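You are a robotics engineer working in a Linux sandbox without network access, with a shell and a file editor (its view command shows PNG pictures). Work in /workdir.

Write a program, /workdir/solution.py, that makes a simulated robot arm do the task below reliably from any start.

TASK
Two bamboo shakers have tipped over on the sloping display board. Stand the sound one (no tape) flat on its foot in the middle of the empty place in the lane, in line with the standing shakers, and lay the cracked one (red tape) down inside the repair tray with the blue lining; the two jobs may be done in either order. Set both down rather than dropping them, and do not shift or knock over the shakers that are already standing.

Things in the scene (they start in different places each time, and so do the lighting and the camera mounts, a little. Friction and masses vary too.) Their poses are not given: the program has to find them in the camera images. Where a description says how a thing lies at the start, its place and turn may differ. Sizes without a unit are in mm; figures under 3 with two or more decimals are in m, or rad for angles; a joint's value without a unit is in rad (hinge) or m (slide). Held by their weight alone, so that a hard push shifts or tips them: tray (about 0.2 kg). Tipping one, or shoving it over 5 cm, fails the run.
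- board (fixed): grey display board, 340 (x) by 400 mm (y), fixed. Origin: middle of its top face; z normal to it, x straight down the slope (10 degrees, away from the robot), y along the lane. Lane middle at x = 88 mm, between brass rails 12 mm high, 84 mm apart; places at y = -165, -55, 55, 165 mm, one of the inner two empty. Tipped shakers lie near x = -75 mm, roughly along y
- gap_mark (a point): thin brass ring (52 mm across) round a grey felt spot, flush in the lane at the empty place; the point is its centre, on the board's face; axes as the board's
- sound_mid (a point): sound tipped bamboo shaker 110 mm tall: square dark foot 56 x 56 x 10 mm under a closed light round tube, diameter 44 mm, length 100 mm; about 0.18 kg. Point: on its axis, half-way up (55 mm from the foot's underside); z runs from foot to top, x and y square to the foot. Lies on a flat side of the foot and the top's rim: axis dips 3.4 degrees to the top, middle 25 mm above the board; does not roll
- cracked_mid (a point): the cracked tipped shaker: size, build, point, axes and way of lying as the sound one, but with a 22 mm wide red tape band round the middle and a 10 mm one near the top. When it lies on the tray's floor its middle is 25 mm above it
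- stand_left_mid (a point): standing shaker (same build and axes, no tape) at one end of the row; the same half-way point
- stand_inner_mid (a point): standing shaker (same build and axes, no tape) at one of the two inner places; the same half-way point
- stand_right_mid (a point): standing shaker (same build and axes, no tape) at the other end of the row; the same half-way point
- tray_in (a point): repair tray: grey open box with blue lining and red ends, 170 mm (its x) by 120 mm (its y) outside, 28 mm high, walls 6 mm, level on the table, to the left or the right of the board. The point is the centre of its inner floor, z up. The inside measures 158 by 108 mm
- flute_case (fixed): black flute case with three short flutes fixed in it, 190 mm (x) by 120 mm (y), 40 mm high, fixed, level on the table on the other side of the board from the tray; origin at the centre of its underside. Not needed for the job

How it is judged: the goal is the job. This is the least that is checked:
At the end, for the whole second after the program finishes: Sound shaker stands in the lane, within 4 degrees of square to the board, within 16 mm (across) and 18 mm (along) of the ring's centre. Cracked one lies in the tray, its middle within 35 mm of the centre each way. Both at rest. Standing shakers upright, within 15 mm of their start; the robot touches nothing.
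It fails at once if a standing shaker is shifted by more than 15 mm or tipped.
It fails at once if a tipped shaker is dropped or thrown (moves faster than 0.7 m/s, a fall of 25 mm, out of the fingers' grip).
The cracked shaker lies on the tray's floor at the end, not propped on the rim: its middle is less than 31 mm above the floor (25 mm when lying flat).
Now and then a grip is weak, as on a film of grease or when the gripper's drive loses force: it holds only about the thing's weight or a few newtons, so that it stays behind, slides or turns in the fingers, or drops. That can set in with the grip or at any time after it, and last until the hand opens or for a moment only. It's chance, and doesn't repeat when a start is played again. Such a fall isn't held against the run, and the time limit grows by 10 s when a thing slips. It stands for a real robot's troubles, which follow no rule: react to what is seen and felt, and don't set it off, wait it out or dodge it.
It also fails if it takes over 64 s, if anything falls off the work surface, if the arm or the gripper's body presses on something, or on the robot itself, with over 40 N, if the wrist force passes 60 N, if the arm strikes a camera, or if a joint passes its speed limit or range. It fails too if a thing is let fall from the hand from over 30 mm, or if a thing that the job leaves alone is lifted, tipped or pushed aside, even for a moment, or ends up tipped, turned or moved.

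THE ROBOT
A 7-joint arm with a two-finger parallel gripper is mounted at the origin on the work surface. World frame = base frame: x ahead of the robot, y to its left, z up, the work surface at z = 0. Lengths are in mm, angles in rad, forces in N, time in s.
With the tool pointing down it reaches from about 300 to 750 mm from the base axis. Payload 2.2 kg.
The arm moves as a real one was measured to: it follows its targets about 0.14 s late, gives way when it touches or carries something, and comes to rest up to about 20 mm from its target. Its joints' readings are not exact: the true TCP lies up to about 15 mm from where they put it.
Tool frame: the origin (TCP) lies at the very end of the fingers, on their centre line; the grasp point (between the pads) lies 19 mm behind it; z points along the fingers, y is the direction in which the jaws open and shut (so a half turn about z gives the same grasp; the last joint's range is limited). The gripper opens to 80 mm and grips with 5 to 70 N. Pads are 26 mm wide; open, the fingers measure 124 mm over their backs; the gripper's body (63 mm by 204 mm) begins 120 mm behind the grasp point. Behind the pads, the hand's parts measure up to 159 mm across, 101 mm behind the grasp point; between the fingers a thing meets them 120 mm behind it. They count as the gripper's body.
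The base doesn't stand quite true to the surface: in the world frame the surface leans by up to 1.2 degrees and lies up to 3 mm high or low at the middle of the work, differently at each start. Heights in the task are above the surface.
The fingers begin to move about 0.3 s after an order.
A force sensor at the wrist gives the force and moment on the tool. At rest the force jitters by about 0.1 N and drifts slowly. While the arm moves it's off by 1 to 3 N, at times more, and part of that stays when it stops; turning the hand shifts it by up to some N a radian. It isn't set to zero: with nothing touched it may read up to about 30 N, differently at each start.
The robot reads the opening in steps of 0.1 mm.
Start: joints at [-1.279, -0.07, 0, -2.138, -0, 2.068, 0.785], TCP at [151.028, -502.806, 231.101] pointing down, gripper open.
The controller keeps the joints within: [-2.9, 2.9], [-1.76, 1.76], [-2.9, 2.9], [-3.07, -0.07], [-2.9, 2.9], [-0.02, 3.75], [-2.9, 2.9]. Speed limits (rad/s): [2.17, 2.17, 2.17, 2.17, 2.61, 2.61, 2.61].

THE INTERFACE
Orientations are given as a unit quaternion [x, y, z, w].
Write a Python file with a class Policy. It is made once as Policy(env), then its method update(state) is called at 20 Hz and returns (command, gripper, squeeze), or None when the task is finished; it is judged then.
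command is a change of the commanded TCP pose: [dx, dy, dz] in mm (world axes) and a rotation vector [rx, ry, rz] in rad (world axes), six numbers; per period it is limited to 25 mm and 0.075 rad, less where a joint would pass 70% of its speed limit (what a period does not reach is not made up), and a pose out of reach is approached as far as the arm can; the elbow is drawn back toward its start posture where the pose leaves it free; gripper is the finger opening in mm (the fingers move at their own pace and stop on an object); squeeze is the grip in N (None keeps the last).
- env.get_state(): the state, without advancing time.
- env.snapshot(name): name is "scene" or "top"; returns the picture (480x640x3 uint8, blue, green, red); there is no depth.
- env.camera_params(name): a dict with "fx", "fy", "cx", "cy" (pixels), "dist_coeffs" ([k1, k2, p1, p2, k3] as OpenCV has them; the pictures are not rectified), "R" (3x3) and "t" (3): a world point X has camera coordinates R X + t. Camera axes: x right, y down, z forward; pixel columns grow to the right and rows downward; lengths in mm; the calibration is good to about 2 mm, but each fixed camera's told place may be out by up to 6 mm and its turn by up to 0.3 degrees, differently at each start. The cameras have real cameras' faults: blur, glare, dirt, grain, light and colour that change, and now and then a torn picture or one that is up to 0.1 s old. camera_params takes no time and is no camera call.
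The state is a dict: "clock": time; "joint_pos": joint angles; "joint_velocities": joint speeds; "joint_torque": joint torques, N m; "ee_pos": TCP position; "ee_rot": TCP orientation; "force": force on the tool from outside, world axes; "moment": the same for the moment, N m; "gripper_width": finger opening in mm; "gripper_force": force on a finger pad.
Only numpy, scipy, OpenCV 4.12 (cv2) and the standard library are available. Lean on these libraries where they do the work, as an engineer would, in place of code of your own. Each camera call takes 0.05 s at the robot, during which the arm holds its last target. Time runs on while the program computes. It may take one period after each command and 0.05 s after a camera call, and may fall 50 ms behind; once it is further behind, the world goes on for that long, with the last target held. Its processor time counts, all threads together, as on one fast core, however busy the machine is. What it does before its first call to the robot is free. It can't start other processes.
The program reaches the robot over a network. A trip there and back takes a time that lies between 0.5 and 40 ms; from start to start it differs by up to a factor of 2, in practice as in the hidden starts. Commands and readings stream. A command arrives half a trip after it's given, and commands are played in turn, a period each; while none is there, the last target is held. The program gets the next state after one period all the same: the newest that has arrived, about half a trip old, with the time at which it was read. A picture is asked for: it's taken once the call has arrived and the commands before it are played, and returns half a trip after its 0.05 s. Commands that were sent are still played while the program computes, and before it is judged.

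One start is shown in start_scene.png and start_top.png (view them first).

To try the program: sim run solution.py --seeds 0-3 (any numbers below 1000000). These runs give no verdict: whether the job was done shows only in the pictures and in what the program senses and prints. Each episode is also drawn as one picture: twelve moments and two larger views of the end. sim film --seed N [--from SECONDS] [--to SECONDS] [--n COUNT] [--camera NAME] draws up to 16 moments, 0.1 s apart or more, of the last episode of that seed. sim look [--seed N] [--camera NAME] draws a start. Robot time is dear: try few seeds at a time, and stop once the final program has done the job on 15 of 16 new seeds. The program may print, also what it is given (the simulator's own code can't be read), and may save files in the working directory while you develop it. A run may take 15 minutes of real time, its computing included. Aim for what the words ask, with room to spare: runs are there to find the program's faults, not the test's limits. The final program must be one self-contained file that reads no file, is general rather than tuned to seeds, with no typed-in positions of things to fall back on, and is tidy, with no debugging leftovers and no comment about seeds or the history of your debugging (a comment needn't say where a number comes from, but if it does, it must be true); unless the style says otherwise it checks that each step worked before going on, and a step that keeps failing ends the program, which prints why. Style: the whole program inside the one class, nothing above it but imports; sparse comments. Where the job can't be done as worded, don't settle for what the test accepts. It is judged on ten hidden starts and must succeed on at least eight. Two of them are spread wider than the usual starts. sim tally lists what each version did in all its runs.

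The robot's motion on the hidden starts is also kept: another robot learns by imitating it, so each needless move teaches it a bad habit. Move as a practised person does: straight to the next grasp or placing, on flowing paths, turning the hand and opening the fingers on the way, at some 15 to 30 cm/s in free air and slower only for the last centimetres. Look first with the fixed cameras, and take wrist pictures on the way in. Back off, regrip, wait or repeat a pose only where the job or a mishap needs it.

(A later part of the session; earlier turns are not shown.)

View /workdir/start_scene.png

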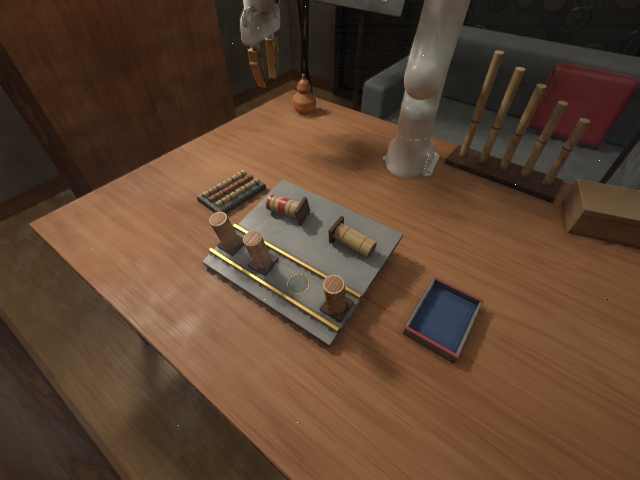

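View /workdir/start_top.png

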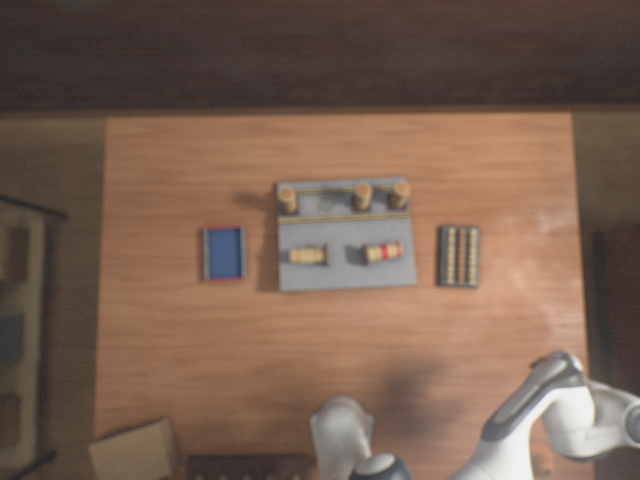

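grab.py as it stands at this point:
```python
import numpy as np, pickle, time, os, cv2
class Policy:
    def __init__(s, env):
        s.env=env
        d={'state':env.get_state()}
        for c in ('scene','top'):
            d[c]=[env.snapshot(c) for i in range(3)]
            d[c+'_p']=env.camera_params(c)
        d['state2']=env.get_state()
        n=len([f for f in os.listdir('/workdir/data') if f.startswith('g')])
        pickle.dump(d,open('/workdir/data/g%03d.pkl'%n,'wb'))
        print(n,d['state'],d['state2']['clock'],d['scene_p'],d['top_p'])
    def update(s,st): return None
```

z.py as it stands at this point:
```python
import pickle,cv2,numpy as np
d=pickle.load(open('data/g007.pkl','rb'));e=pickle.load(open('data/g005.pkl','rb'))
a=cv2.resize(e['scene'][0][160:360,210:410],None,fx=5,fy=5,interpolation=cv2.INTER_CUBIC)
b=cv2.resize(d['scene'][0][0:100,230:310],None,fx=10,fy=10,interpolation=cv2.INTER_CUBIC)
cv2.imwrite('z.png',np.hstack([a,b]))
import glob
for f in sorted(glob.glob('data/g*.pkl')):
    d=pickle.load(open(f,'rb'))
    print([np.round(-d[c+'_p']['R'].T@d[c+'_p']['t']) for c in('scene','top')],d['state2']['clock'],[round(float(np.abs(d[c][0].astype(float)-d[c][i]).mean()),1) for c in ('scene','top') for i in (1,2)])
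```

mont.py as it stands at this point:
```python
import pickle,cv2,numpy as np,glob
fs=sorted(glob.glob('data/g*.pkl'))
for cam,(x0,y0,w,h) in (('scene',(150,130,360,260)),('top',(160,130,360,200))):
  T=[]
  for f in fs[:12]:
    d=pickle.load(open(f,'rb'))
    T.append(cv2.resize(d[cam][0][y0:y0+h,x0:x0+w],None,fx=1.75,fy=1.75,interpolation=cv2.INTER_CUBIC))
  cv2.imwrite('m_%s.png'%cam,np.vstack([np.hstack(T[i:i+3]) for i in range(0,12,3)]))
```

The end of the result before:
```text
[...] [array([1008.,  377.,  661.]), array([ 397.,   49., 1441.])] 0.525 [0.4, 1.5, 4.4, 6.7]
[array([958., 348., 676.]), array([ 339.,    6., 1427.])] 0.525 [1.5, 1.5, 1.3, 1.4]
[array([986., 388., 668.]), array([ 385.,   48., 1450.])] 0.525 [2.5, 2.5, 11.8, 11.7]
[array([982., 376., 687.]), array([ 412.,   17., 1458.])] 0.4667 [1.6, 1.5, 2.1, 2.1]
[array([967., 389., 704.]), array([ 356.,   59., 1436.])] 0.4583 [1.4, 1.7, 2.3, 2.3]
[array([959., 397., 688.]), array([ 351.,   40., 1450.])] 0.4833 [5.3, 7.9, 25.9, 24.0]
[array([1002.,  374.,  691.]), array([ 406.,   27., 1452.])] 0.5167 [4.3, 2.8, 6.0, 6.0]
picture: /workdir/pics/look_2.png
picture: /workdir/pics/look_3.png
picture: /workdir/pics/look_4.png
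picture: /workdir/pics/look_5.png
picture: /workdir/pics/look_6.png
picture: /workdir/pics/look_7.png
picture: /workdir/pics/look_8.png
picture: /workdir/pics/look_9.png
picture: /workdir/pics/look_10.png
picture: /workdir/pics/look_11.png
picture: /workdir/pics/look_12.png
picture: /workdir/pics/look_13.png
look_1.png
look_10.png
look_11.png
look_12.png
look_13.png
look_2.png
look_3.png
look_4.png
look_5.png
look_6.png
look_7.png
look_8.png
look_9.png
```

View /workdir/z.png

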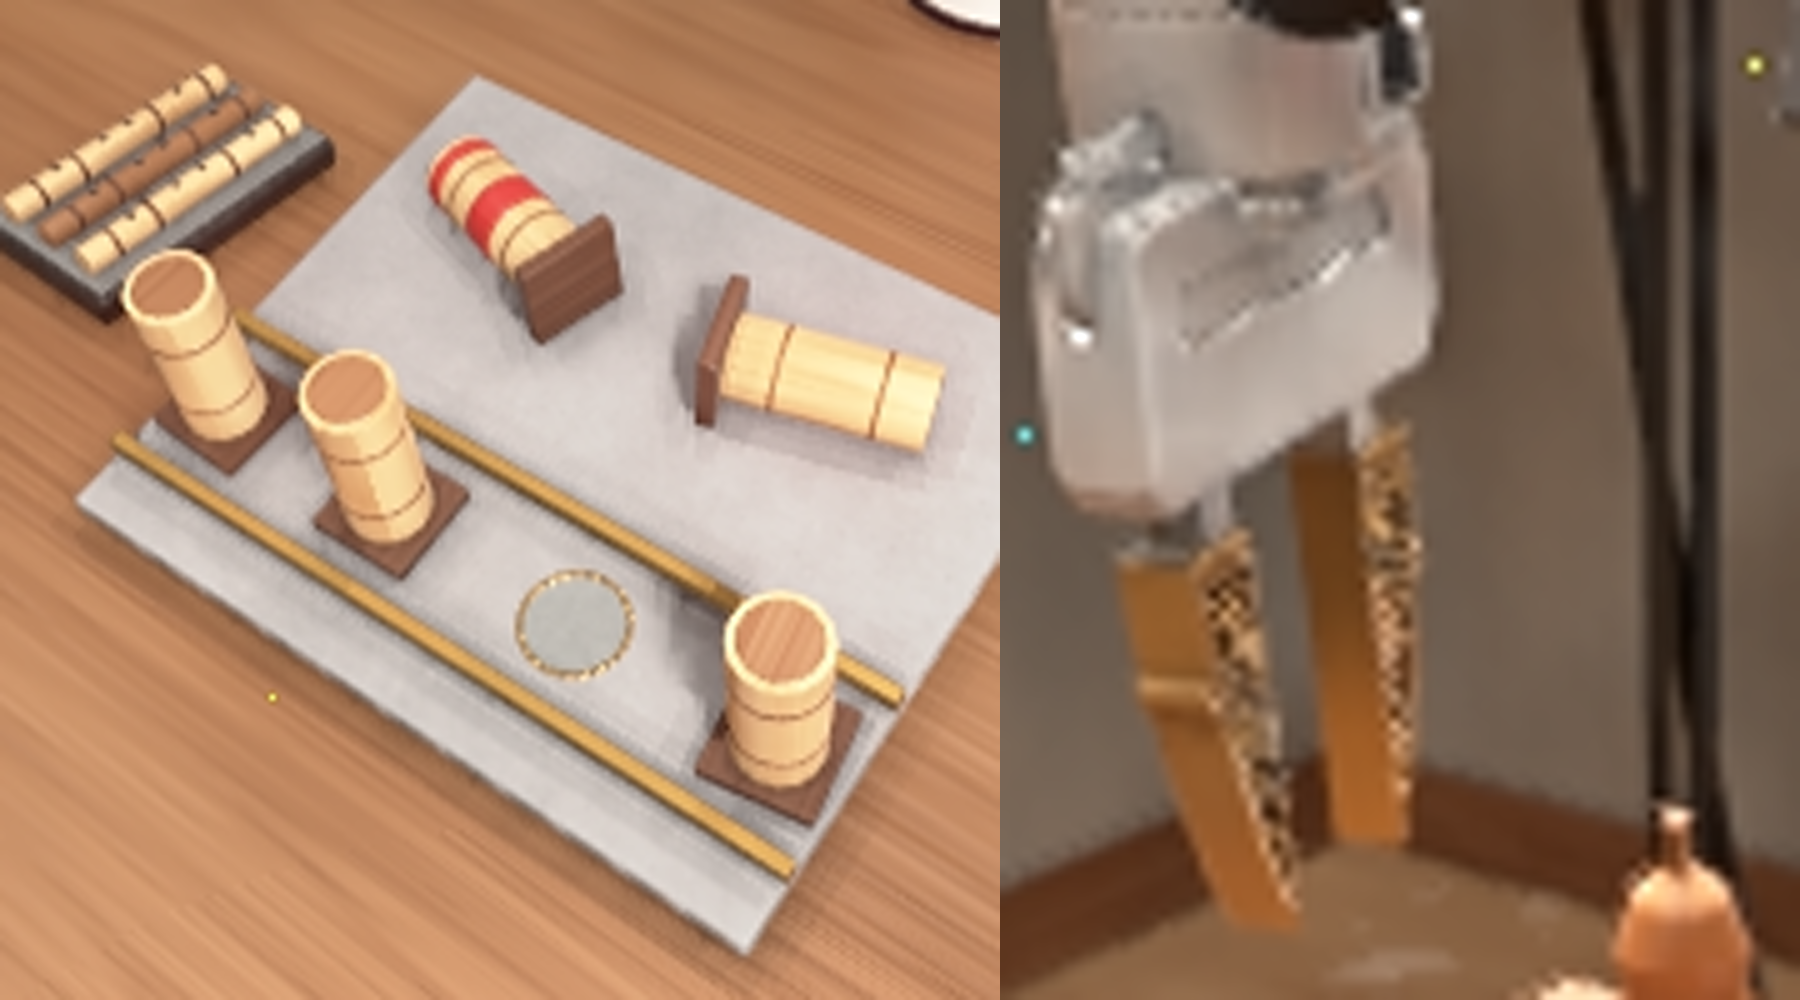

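```bash
cd /workdir; python3 -c "
import cv2,numpy as np
T=[cv2.imread('pics/look_%d.png'%i)[60:400,100:560] for i in range(2,14)]
cv2.imwrite('z.png',np.vstack([np.hstack(T[i:i+4]) for i in range(0,12,4)]))"
```

View /workdir/z.png

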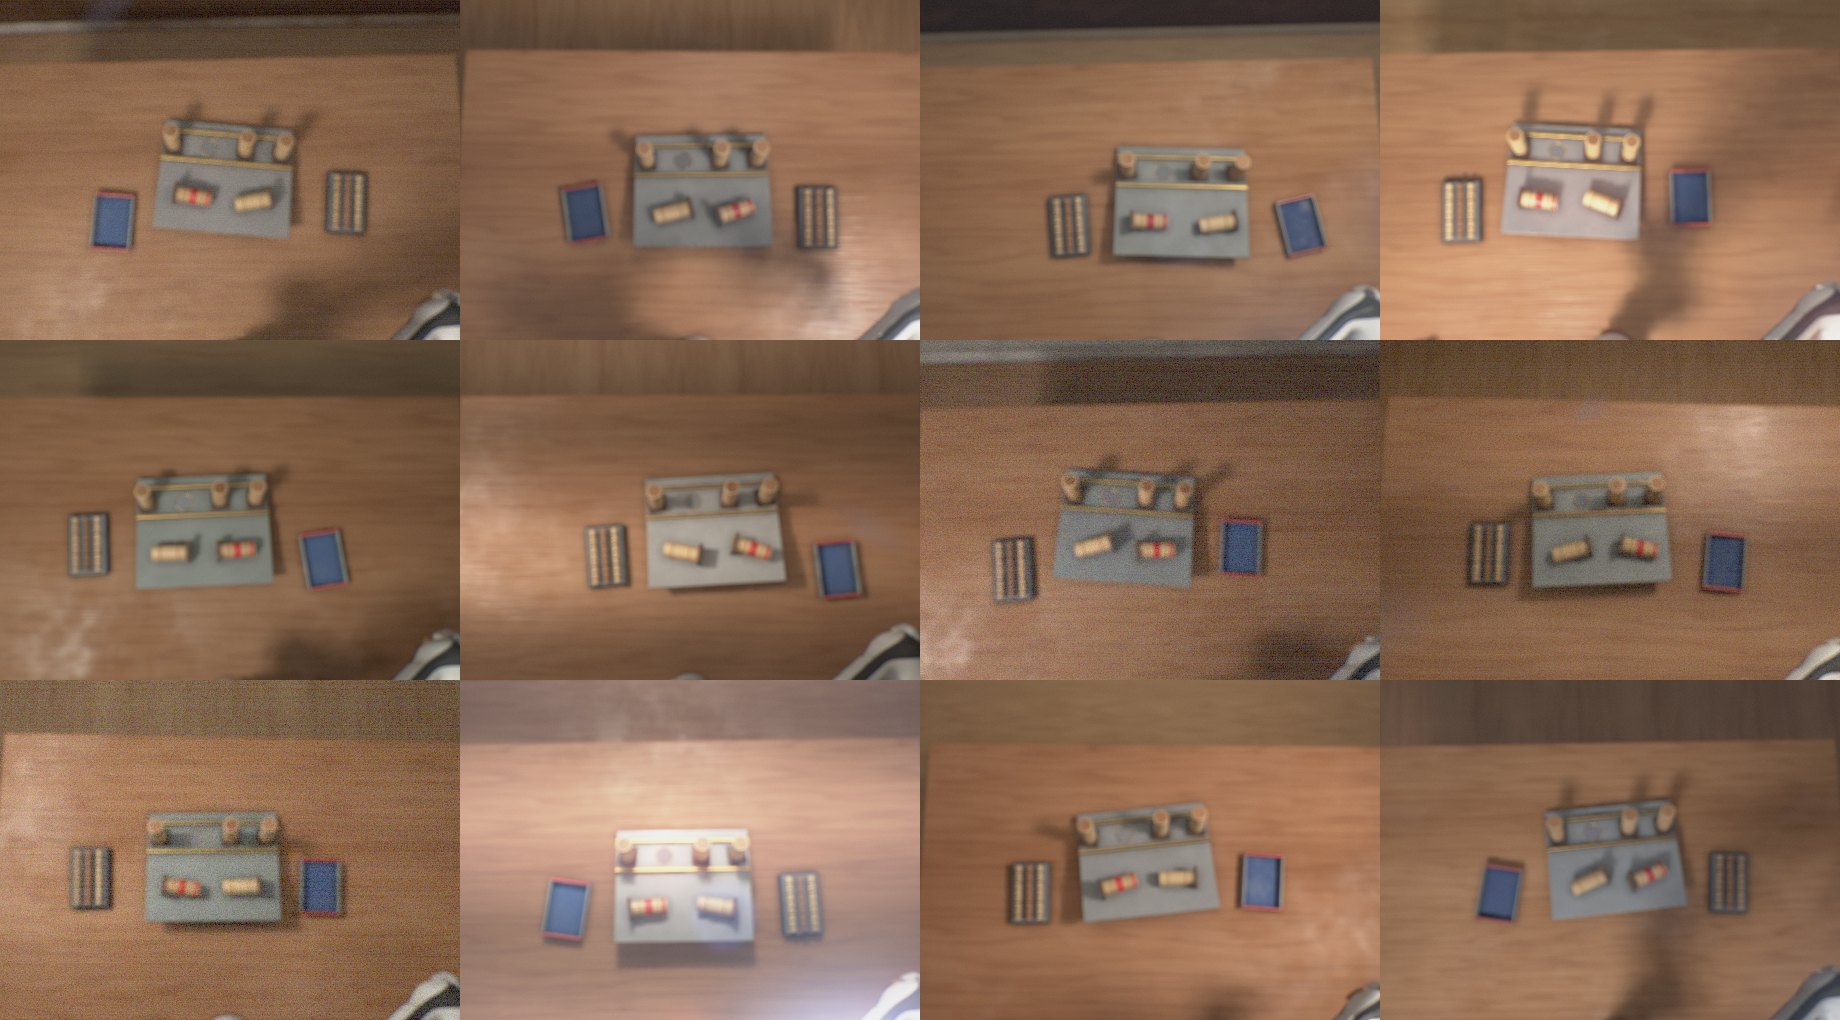

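```bash
cd /workdir; for s in 102-103 50001 777777 999998; do sim run grab.py --seeds $s | grep -E '^seed'; done; cat > z.py <<'E'
import pickle,cv2,numpy as np
e=pickle.load(open('data/g007.pkl','rb'));d=pickle.load(open('data/g018.pkl','rb'))
a=cv2.resize(e['scene'][0][200:330,200:400],None,fx=6,fy=6,interpolation=cv2.INTER_CUBIC)
b=cv2.resize(d['scene'][0][100:360,150:550],None,fx=3,fy=3,interpolation=cv2.INTER_CUBIC)
cv2.imwrite('z.png',np.vstack([a,b]))
def fk(q):
    T=np.eye(4)
    for qi,a,d,al in zip(q,[0,0,0,82.5,-82.5,0,88],[333,0,316,0,384,0,0],np.pi/2*np.array([0,-1,1,1,-1,1,1])):
        c,s,ca,sa=np.cos(qi),np.sin(qi),np.cos(al),np.sin(al)
        T=T@np.array([[c,-s,0,a],[s*ca,c*ca,-sa,-sa*d],[s*sa,c*sa,ca,ca*d],[0,0,0,1]])
    return T
from scipy.spatial.transform import Rotation as R
s=e['state'];T=np.eye(4);T[:3,:3]=R.from_quat(s['ee_rot']).as_matrix();T[:3,3]=s['ee_pos']
print(np.round(np.linalg.inv(fk(s['joint_pos']))@T,4))
E
python3 z.py
```

View /workdir/z.png

```text
seed 102: ran (1.84 s)
seed 103: ran (1.82 s)
seed 50001: ran (1.84 s)
seed 777777: ran (1.84 s)
seed 999998: ran (1.84 s)
[[  0.7074   0.7068  -0.      -0.    ]
 [ -0.7068   0.7074  -0.      -0.    ]
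 [ -0.       0.       1.     312.3   ]
 [  0.       0.       0.       1.    ]]
```

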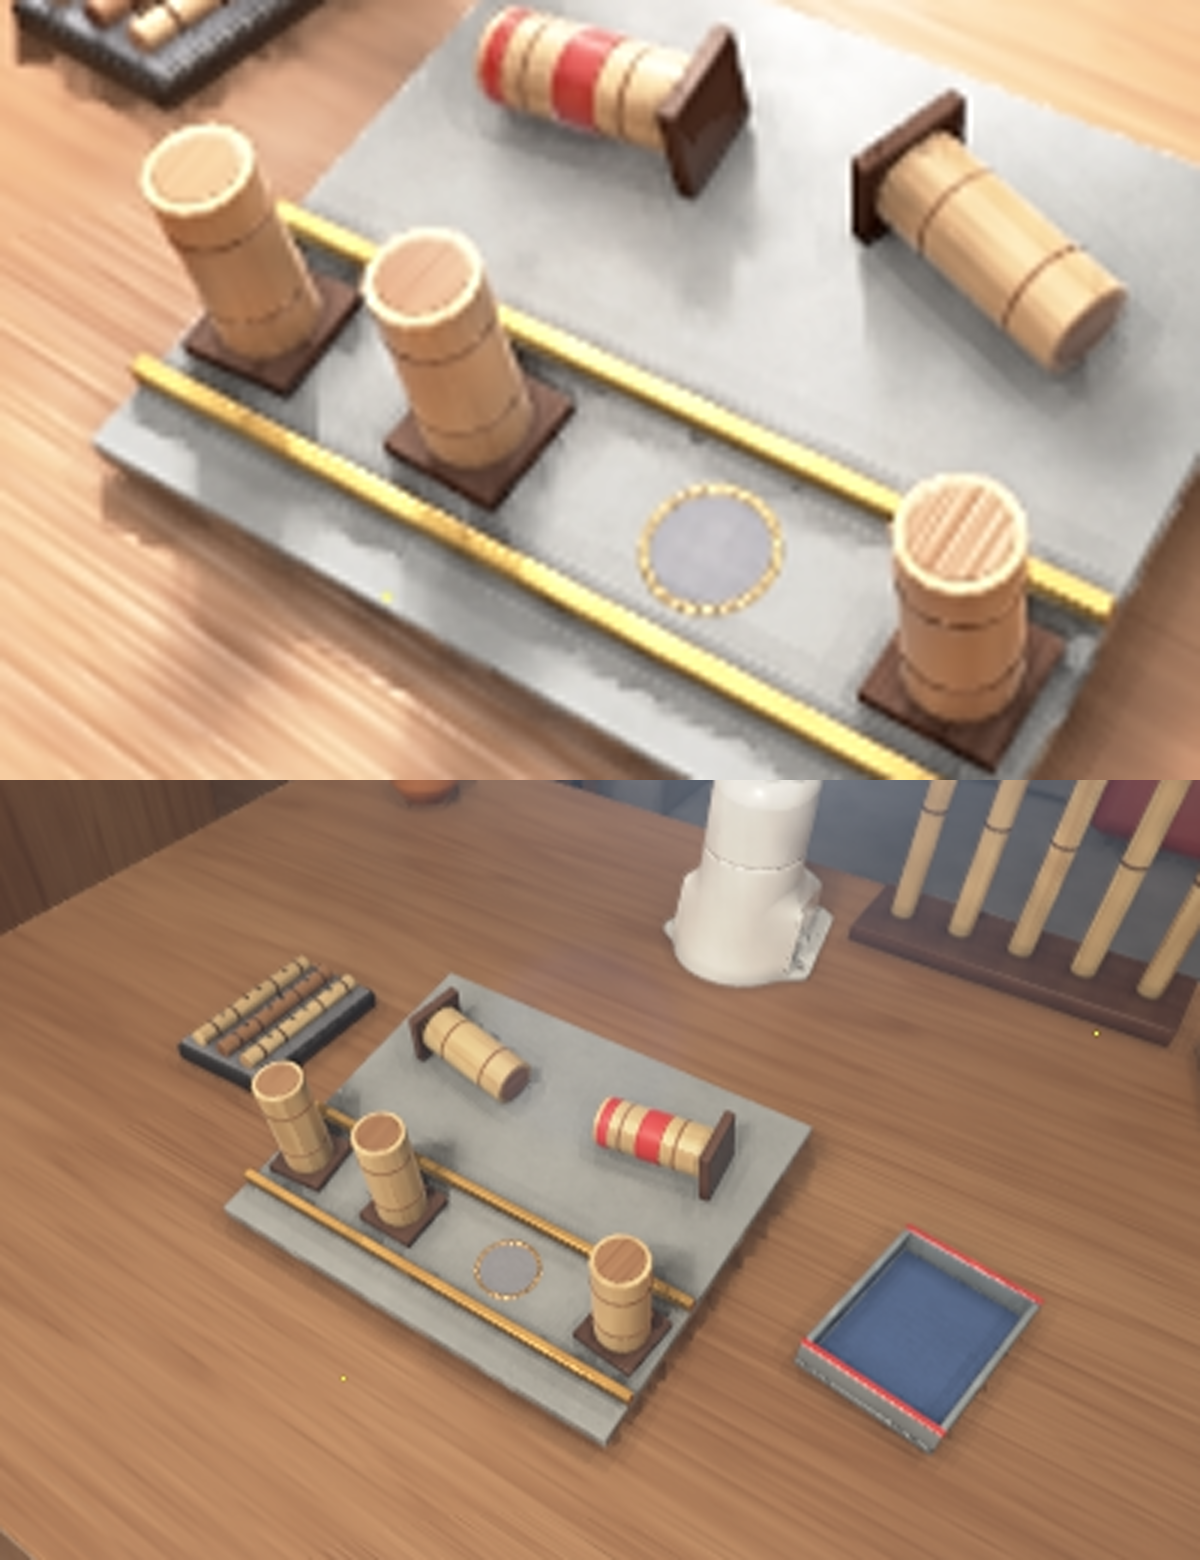

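```bash
cd /workdir; mkdir -p src; cat > src/a_head.py <<'E'
from types import SimpleNamespace as Record

import cv2
import numpy as np
from scipy.spatial import ConvexHull
from scipy.spatial.transform import Rotation


class Policy:
    """Stands the sound shaker in the lane and lays the cracked one in the tray.

    Poses are 4x4 matrices in mm. Things are found by fitting solid models to the edges in both
    cameras; the fingers are found the same way, which corrects the arm's joint readings.
    """

    SLOPE, BOARD_HEIGHT = np.radians(10), 45.0
    LANE_X, PLACES = 88.0, (-165.0, -55.0, 55.0, 165.0)
    DIP = np.radians(3.4)
    # Rough look of each material: warmth, redness, log brightness / 8.
    COLOURS = dict(table=(.24, .13, 0), grey=(.02, .01, 0), brass=(.33, .08, .03), bamboo=(.2, .07, .04),
                   cap=(.2, .12, .0), foot=(.13, .09, -.1), tape=(.33, .32, -.02), blue=(-.17, -.06, -.05),
                   finger=(.36, .17, -.02), hand=(.03, .02, .04))

E
cat > src/c_geom.py <<'E'
    # ---- geometry and models ----

    @staticmethod
    def pose(shift=(0, 0, 0), turn=(0, 0, 0)):
        T = np.eye(4)
        T[:3, :3] = cv2.Rodrigues(np.array(turn, float))[0]
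        T[:3, 3] = shift
        return T

    @staticmethod
    def apply(T, points):
        return np.asarray(points, float) @ T[:3, :3].T + T[:3, 3]

    @staticmethod
    def turn_between(A, B):
        return Rotation.from_matrix(B[:3, :3] @ A[:3, :3].T).as_rotvec()

    def solid(self, corners, material):
        planes = ConvexHull(corners).equations
        planes = planes[np.unique(planes.round(4) + 0.0, axis=0, return_index=True)[1]]
        return Record(corners=np.array(corners, float), planes=planes, colour=self.COLOURS[material])

    def box(self, xs, ys, zs, material):
        return self.solid([(x, y, z) for x in xs for y in ys for z in zs], material)

    def drum(self, radius, zs, material):
        angles = np.arange(14) * np.pi / 7
        return self.solid([(radius * np.cos(a), radius * np.sin(a), z) for a in angles for z in zs], material)

    def moved(self, solids, T):
        inverse = np.linalg.inv(T)
        return [Record(corners=self.apply(T, s.corners), planes=s.planes @ inverse, colour=s.colour) for s in solids]

    def shaker_model(self, taped):
        cuts = (-45, -11, 11, 41, 51, 55) if taped else (-45, 55)
        tube = [self.drum(22.2, zs, "tape" if i % 2 else "bamboo") for i, zs in enumerate(zip(cuts, cuts[1:]))]
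        return tube + [self.box((-28, 28), (-28, 28), (-55, -45), "foot"), self.drum(18, (54, 55.3), "cap")]

    def board_model(self, places):
        solids = [self.box((-170, 170), (-200, 200), (-8, 0), "grey")]
        for side in (-1, 1):
            xs = self.LANE_X + side * np.array([42, 50])
            solids += [self.box(xs, (-200, 200), (0, 10.5), "grey"), self.box(xs, (-200, 200), (10.5, 12), "brass")]
        shaker = self.shaker_model(False)
        for y in places:
            solids += self.moved(shaker, self.pose((self.LANE_X, y, 55)))
        return solids

    def tray_model(self):
        solids = [self.box((-79, 79), (-54, 54), (-2, 0), "blue")]
        for s in (-1, 1):
            solids += [self.box((-79, 79), (s * 54, s * 60), (-4, 24), "grey"),
                       self.box((s * 79, s * 85), (-60, 60), (-4, 23), "grey"),
                       self.box((s * 79, s * 85), (-60, 60), (23, 24), "tape")]
        return solids

    def hand_model(self, width):
        fingers = [self.solid([(x, s * (width / 2 + y), z) for x in (-13, 13)
                               for y, z in ((0, 0), (3, 0), (22, -75), (22, -120), (0, -120))], "finger")
                   for s in (-1, 1)]
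        return fingers, [self.box((-24, 24), (-100, 100), (-205, -141), "hand")]

    def lying(self, support, x, y, heading):
        return (support @ self.pose((x, y, 25), (0, 0, heading)) @ self.pose(turn=(0, np.pi / 2 + self.DIP, 0)))

E
cat > src/d_vision.py <<'E'
    # ---- vision ----

    def look(self, name, frames=1):
        shots = [self.env.snapshot(name) for _ in range(frames)]
        image = cv2.GaussianBlur(np.mean(shots, axis=0, dtype=np.float32), (0, 0), self.cameras[name].blur)
        blue, green, red = cv2.split(image)
        total = blue + green + red + 30
        return cv2.merge([(red - blue) / total, (red - green) / total, cv2.log(total) / 8])

    def camera(self, name, blur):
        p = self.env.camera_params(name)
        T = np.eye(4)
        T[:3, :3], T[:3, 3] = p["R"], p["t"]
        return Record(T=T, blur=blur, focal=np.array([p["fx"], p["fy"]]), centre=np.array([p["cx"], p["cy"]]),
                      radial=np.asarray(p["dist_coeffs"])[[4, 1, 0]])

    def project(self, name, points):
        cam = self.cameras[name]
        p = self.apply(cam.T, points)
        p = p[..., :2] / p[..., 2:]
        r2 = (p * p).sum(-1, keepdims=True)
        return p * (1 + r2 * np.polyval(cam.radial, r2)) * cam.focal + cam.centre

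    @staticmethod
    def sample(image, pixels):
        return cv2.remap(image, pixels.astype(np.float32), None, cv2.INTER_LINEAR, borderMode=cv2.BORDER_REPLICATE)

    @staticmethod
    def first_hit(eye, points, solids):
        """Index of the solid seen first on the ray to each point; -1 for none."""
        rays = (points - eye).astype(np.float32)
        nearest, index = np.full(len(rays), np.inf), np.full(len(rays), -1)
        for i, s in enumerate(solids):
            rate = s.planes[:, :3].astype(np.float32) @ rays.T + np.float32(1e-9)
            t = -(s.planes @ np.append(eye, 1)).astype(np.float32)[:, None] / rate
            enter, leave = np.where(rate < 0, t, 0).max(0), np.where(rate > 0, t, 9).min(0)
            hit = (enter < leave) & (enter < nearest)
            nearest[hit], index[hit] = enter[hit], i
        return index

    def outline(self, name, solids, others, spacing):
        """Visible outline points of the solids, with their outward directions and expected colour steps."""
        eye = np.linalg.inv(self.cameras[name].T)[:3, 3]
        points, outward, owner = [], [], []
        for i, s in enumerate(solids):
            loop = s.corners[cv2.convexHull(self.project(name, s.corners).astype(np.float32), returnPoints=False)[:, 0]]
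            sides = np.roll(loop, -1, 0) - loop
            normals = np.cross(sides, loop - eye)
            lengths = np.linalg.norm(normals, axis=1) + 1e-9
            normals *= (np.sign(((loop - loop.mean(0)) * normals).sum(1)) / lengths)[:, None]
            run = np.append(0, np.cumsum(lengths / np.linalg.norm(loop - eye, axis=1)))
            at = np.interp(np.arange(spacing / 2, run[-1], spacing), run, np.arange(len(run)))
            k = at.astype(int)
            points.append(loop[k] + sides[k] * (at - k)[:, None])
            outward.append(normals[k])
            owner.append(np.full(len(k), i))
        points, outward, owner = map(np.concatenate, (points, outward, owner))
        scene = solids + others
        inner, outer = self.first_hit(eye, np.vstack([points - 1.5 * outward, points + 2 * outward]), scene).reshape(2, -1)
        colours = np.array([s.colour for s in scene] + [self.COLOURS["table"]])
        step = colours[outer] - colours[inner]
        keep = (inner == owner) & (np.linalg.norm(step, axis=1) > .04)
        return points[keep], outward[keep], step[keep]

    def fit(self, views, solids, others, place, spread, start=None, rounds=(6.0, 2.0), spacing=5.0, search=0):
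        """Fits place(p, camera), the solids' pose, to the pictures, for p ~ N(0, spread @ spread.T).

        Returns p, its remaining spread and the share of the outline that each camera confirms.
        With `search`, the first round starts from the best of that many random values of p.
        """
        n = spread.shape[1]
        z = np.zeros(n) if start is None else np.linalg.lstsq(spread, start, rcond=None)[0]
        offsets = np.arange(-14, 14.1, .5)
        for first, window in zip([True] + [False] * len(rounds), rounds):
            slopes, profiles, source = [], [], []
            for name, image in views.items():
                T = place(spread @ z, name)
                points, outward, step = self.outline(name, self.moved(solids, T), others, spacing)
                if len(points) == 0:
                    continue
                pixels = self.project(name, points)
                normal = self.project(name, points + outward) - pixels
                normal /= np.linalg.norm(normal, axis=1, keepdims=True)
                local = self.apply(np.linalg.inv(T), points)
                nudged = np.array([self.apply(place(spread @ (z + d), name), local) for d in .02 * np.eye(n)])
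                slopes.append(((self.project(name, nudged) - pixels) * normal).sum(-1).T / .02)
                line = pixels[:, None] + offsets[:, None] * normal[:, None]
                half = self.cameras[name].blur * 1.25 * normal[:, None]
                change = self.sample(image, line + half) - self.sample(image, line - half)
                size = np.linalg.norm(step, axis=1, keepdims=True)
                along = np.einsum("nsc,nc->ns", change, step / size).clip(0)
                along *= (along / (np.linalg.norm(change, axis=2) + 1e-6)) ** 2
                strength = (along / (.25 * size + .02)) ** 2
                profiles.append(strength / (1 + .6 * strength.max(1, keepdims=True)))
                source += [name] * len(points)
            if not slopes:
                return Record(p=spread @ z, spread=spread, seen=dict.fromkeys(views, 0.0), score=0.0)
            J, profile, source = np.vstack(slopes), np.vstack(profiles), np.array(source)
            dz = np.zeros(n)
            if first and search:
                trials = np.random.default_rng(0).normal(size=(search, n))
                soft = np.log(.15 + cv2.GaussianBlur(profile, (0, 0), 2.5, sigmaY=.01))
                column = (trials @ J.T * 2 + len(offsets) / 2).astype(int).clip(0, len(offsets) - 1)
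                dz = trials[(soft[np.arange(len(J)), column].sum(1) - (trials ** 2).sum(1)).argmax()]
            for width in np.geomspace(window, 1.0, 12):
                near = profile * np.exp(-.5 * ((offsets - (J @ dz)[:, None]) / width) ** 2) / (5 * width)
                mass = near.sum(1) + 1e-9
                weight = mass / (mass + .15) / 3
                information = J.T @ (J * weight[:, None]) + np.eye(n)
                dz = np.linalg.solve(information, J.T @ (weight * (near @ offsets) / mass) - z)
            z = z + dz
        found = mass / (mass + .15)
        return Record(p=spread @ z, spread=spread @ np.linalg.cholesky(np.linalg.inv(information)), score=found.mean(),
                      seen={name: found[source == name].sum() / max((source == name).sum(), 10) for name in views})

    def plan_view(self, name, image, points):
        return self.sample(image, self.project(name, points))

    def best_match(self, view, template, angles):
        """Highest response of the view to the turned template, and its angle, at each cell."""
        middle = ((template.shape[1] - 1) / 2, (template.shape[0] - 1) / 2)
        responses = []
        for angle in angles:
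            turned = cv2.warpAffine(template, cv2.getRotationMatrix2D(middle, np.degrees(angle), 1), template.shape[1::-1])
            responses.append(sum(cv2.filter2D(view[..., c], -1, turned[..., c]) for c in range(template.shape[2])))
        return np.max(responses, 0), angles[np.argmax(responses, 0)]

    @staticmethod
    def pattern(reach, cell, patches):
        """Zero-mean template from (half x, half y, centre x, channel, value) rectangles; later ones overwrite."""
        x, y = np.meshgrid(*[np.arange(-reach, reach + 1, cell)] * 2, indexing="ij")
        template = np.full(x.shape + (1 + max(p[3] for p in patches),), np.nan, np.float32)
        for hx, hy, cx, channel, value in patches:
            template[(abs(x - cx) <= hx) & (abs(y) <= hy), channel] = value
        return np.nan_to_num(template - np.nanmean(template, axis=(0, 1)))

    def find_board(self, views):
        grid = np.stack(np.meshgrid(np.arange(150, 900, 6.), np.arange(-450, 450, 6.), [self.BOARD_HEIGHT], indexing="ij"), -1)[:, :, 0]
        warmth = self.plan_view("top", views["top"], grid)[..., :1]
        template = self.pattern(300, 6, [(195, 225, 0, 0, 0), (167, 200, 0, 0, -1)])
        template -= self.pattern(300, 6, [(195, 225, 0, 0, 0), (167, 200, 0, 0, -1)]).clip(None, 0) * 0
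        template[25:76, 20:81] = 0
        template[template < 0] *= -template[template > 0].sum() / template[template < 0].sum()
        response, angle = self.best_match(warmth, template, np.radians(np.arange(-24, 25, 3.)))
        cell = np.unravel_index(response.argmax(), response.shape)
        rough = self.pose(grid[cell], (0, 0, angle[cell])) @ self.pose(turn=(0, self.SLOPE, 0))

        def misplaced(p, name):
            q = p[6:12] if name == "scene" else p[12:]
            T = self.cameras[name].T
            return np.linalg.inv(T) @ self.pose(q[:3], q[3:]) @ T

        def place(p, name):
            return misplaced(p, name) @ rough @ self.pose(p[:3], p[3:6])

        spread = np.diag([15, 15, 6, .012, .012, .04] + 2 * ([3.] * 3 + [.003] * 3))
        fit = self.fit(views, self.board_model(self.PLACES[::3]), [], place, spread, rounds=(6, 3), spacing=10)
        fits = [self.fit(views, self.board_model([y for y in self.PLACES if y != gap]), [], place, spread, fit.p, (2,), 8)
                for gap in self.PLACES[1:3]]
        best = int(fits[1].score > fits[0].score)
        fit, self.gap = fits[best], self.PLACES[1 + best]
        for name, cam in self.cameras.items():
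            cam.T = cam.T @ misplaced(fit.p, name)
        self.board = rough @ self.pose(fit.p[:3], fit.p[3:6])
        self.table = self.board @ self.pose(turn=(0, -self.SLOPE, 0)) @ self.pose((0, 0, -self.BOARD_HEIGHT))
        self.fixtures = self.moved(self.board_model([y for y in self.PLACES if y != self.gap]), self.board)
        self.dbg = fits
        return fit.score

    def find_tray(self, views):
        local = np.stack(np.meshgrid(np.arange(-250, 250, 5.), np.arange(-550, 550, 5.), [15.], indexing="ij"), -1)[:, :, 0]
        view = self.plan_view("top", views["top"], self.apply(self.table, local))
        template = self.pattern(130, 5, [(100, 75, 0, 0, 0), (75, 50, 0, 0, -1), (90, 55, 0, 1, 1), (75, 55, 0, 1, 0)])
        response, angle = self.best_match(view, template, np.radians(np.arange(-45, 46, 5.)))
        response[abs(local[..., 1]) < 240] = -np.inf
        cell = np.unravel_index(response.argmax(), response.shape)
        rough = self.table @ self.pose((*local[cell][:2], 4), (0, 0, angle[cell]))

        def place(p, _=None):
            return rough @ self.pose(p[:3], (0, 0, p[3]))

        fit = self.fit(views, self.tray_model(), self.fixtures, place, np.diag([8, 8, 3, .08]), rounds=(4, 2), spacing=8)
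        self.tray = place(fit.p)
        self.fixtures += self.moved(self.tray_model(), self.tray)
        return fit.score

E
cat > off.py <<'E'
import pickle,cv2,numpy as np,glob,time,sys,os
cv2.setNumThreads(1)
def load():
    src=''.join(open(f).read() for f in sorted(glob.glob('/workdir/src/*.py')))
    ns={};exec(compile(src,'sol','exec'),ns);return ns['Policy']
class Env:
    def __init__(s,d): s.d=d;s.k={'scene':0,'top':0}
    def snapshot(s,n): s.k[n]+=1; return s.d[n][(s.k[n]-1)%len(s.d[n])]
    def camera_params(s,n): return s.d[n+'_p']
    def get_state(s): return s.d['state']
def draw(P,name,img,solids,others=[],centre=None,half=(130,100),sc=4,sp=5):
    c=P.project(name,np.array(centre)).astype(int); x0=int(np.clip(c[0]-half[0],0,640-2*half[0]));y0=int(np.clip(c[1]-half[1],0,480-2*half[1]))
    im=cv2.resize(img[y0:y0+2*half[1],x0:x0+2*half[0]],None,fx=sc,fy=sc,interpolation=cv2.INTER_CUBIC)
    if solids:
      pts,_,_=P.outline(name,solids,others,sp)
      for u in P.project(name,pts):
        cv2.circle(im,tuple(np.round(((u-[x0,y0]+.5)*sc-.5)*8).astype(int)),9,(0,255,0),-1,cv2.LINE_AA,3)
    return im
def tile(T,n):
    T=list(T)
    while len(T)%n:T.append(T[0]*0)
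    return np.vstack([np.hstack(T[i:i+n]) for i in range(0,len(T),n)])
E
cat > t1.py <<'E'
from off import *
from scipy.spatial.transform import Rotation as R
Pol=load();T=[]
np.set_printoptions(precision=2,suppress=True,linewidth=200)
for i,f in enumerate(sorted(glob.glob('data/g*.pkl'))):
    d=pickle.load(open(f,'rb'));P=Pol.__new__(Pol);P.env=Env(d)
    P.cameras={'scene':P.camera('scene',.8),'top':P.camera('top',1.3)}
    t=time.process_time();v={n:P.look(n,2) for n in P.cameras};t1=time.process_time()
    s=P.find_board(v);t2=time.process_time();s2=P.find_tray(v);t3=time.process_time()
    print(i,P.board[:3,3],R.from_matrix(P.board[:3,:3]).as_euler('ZYX',degrees=True),P.gap,np.array([f.score for f in P.dbg]),'tray %.2f'%s2,(np.linalg.inv(P.table)@P.tray)[:3,3],np.array([t1-t,t2-t1,t3-t2]))
    if i in(5,18):
        T+=[draw(P,n,d[n][0],P.fixtures,centre=P.board[:3,3]*.7+.3*P.tray[:3,3],half=(125,100)) for n in P.cameras]
cv2.imwrite('z.png',tile(T,2))
E
OMP_NUM_THREADS=1 python3 t1.py
```

View /workdir/z.png

```text
0 [ 162.33 -440.84   40.03] [-31.14  10.02  -1.42] 55.0 [0.05 0.06] tray 0.24 [ 96.08 356.68   3.25] [0.02 0.06 0.06]
1 [ 158.43 -431.92   42.22] [-23.08   9.98   0.18] -55.0 [0.02 0.02] tray 0.22 [185.94 366.7    1.41] [0.01 0.05 0.06]
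2 [ 184.41 -427.49   40.78] [-29.84   9.76  -0.91] 55.0 [0.06 0.06] tray 0.16 [  77.97 -450.8     3.2 ] [0.01 0.05 0.06]
3 [ 148.59 -453.12   58.78] [-22.56  10.06  -0.37] 55.0 [0.07 0.08] tray 0.19 [205.61 300.97  10.95] [0.01 0.05 0.06]
4 [ 142.   -448.05   44.58] [-26.03  10.25  -0.47] 55.0 [0.04 0.04] tray 0.11 [ -65.67 -286.82    4.19] [0.01 0.05 0.06]
5 [ 152.63 -451.48   44.59] [-26.84   9.99  -0.54] 55.0 [0.03 0.03] tray 0.13 [  97.17 -471.15    3.9 ] [0.01 0.05 0.06]
6 [ 152.29 -435.93   41.64] [-24.16  10.03   0.06] -55.0 [0.03 0.02] tray 0.15 [  14.4  -462.9     3.72] [0.01 0.05 0.06]
7 [ 174.01 -435.49   55.43] [-26.3   10.15  -0.67] -55.0 [0.07 0.06] tray 0.14 [  30.3  -486.52    3.66] [0.01 0.05 0.06]
8 [ 162.37 -441.51   40.33] [-28.45  10.    -0.91] 55.0 [0.05 0.05] tray 0.13 [  97.59 -450.49    2.48] [0.01 0.05 0.06]
9 [ 149.4  -450.44   44.97] [-27.88  10.05  -0.84] 55.0 [0.04 0.05] tray 0.08 [  79.14 -462.64    3.22] [0.01 0.05 0.06]
10 [ 159.09 -423.78   36.6 ] [-23.21  10.15   0.22] -55.0 [0.02 0.02] tray 0.16 [  14.57 -462.71    3.45] [0.01 0.05 0.06]
11 [ 176.01 -422.47   42.13] [-25.42   9.91  -0.12] -55.0 [0.04 0.04] tray 0.10 [  52.77 -522.87    3.78] [0.01 0.06 0.06]
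12 [ 179.   -430.22   40.16] [-29.78   9.98  -1.05] -55.0 [0.03 0.03] tray 0.12 [ 56.94 311.67   0.99] [0.01 0.05 0.06]
13 [ 148.03 -444.64   45.67] [-22.19   9.85   0.35] 55.0 [0.03 0.03] tray 0.63 [237.56 310.43   3.64] [0.01 0.06 0.06]
14 [ 144.96 -433.59   46.66] [-26.98  10.09  -0.65] 55.0 [0.03 0.04] tray 0.65 [208.08 322.18   8.02] [0.01 0.06 0.06]
15 [ 175.82 -444.73   42.55] [-31.44  10.13  -1.12] 55.0 [0.06 0.07] tray 0.19 [ 44.62 264.59   4.4 ] [0.01 0.06 0.07]
16 [ 160.02 -444.14   43.63] [-28.87  10.29  -1.47] 55.0 [0.05 0.07] tray 0.60 [190.   235.91  10.26] [0.01 0.06 0.06]
17 [ 173.77 -432.86   41.15] [-28.46   9.89  -0.65] 55.0 [0.04 0.04] tray 0.63 [184.24 270.3    8.01] [0.01 0.06 0.06]
18 [ 151.95 -435.95   39.99] [-19.75  10.3    0.34] 55.0 [0.03 0.03] tray 0.12 [ 98.77 350.47   2.21] [0.01 0.06 0.06]
```

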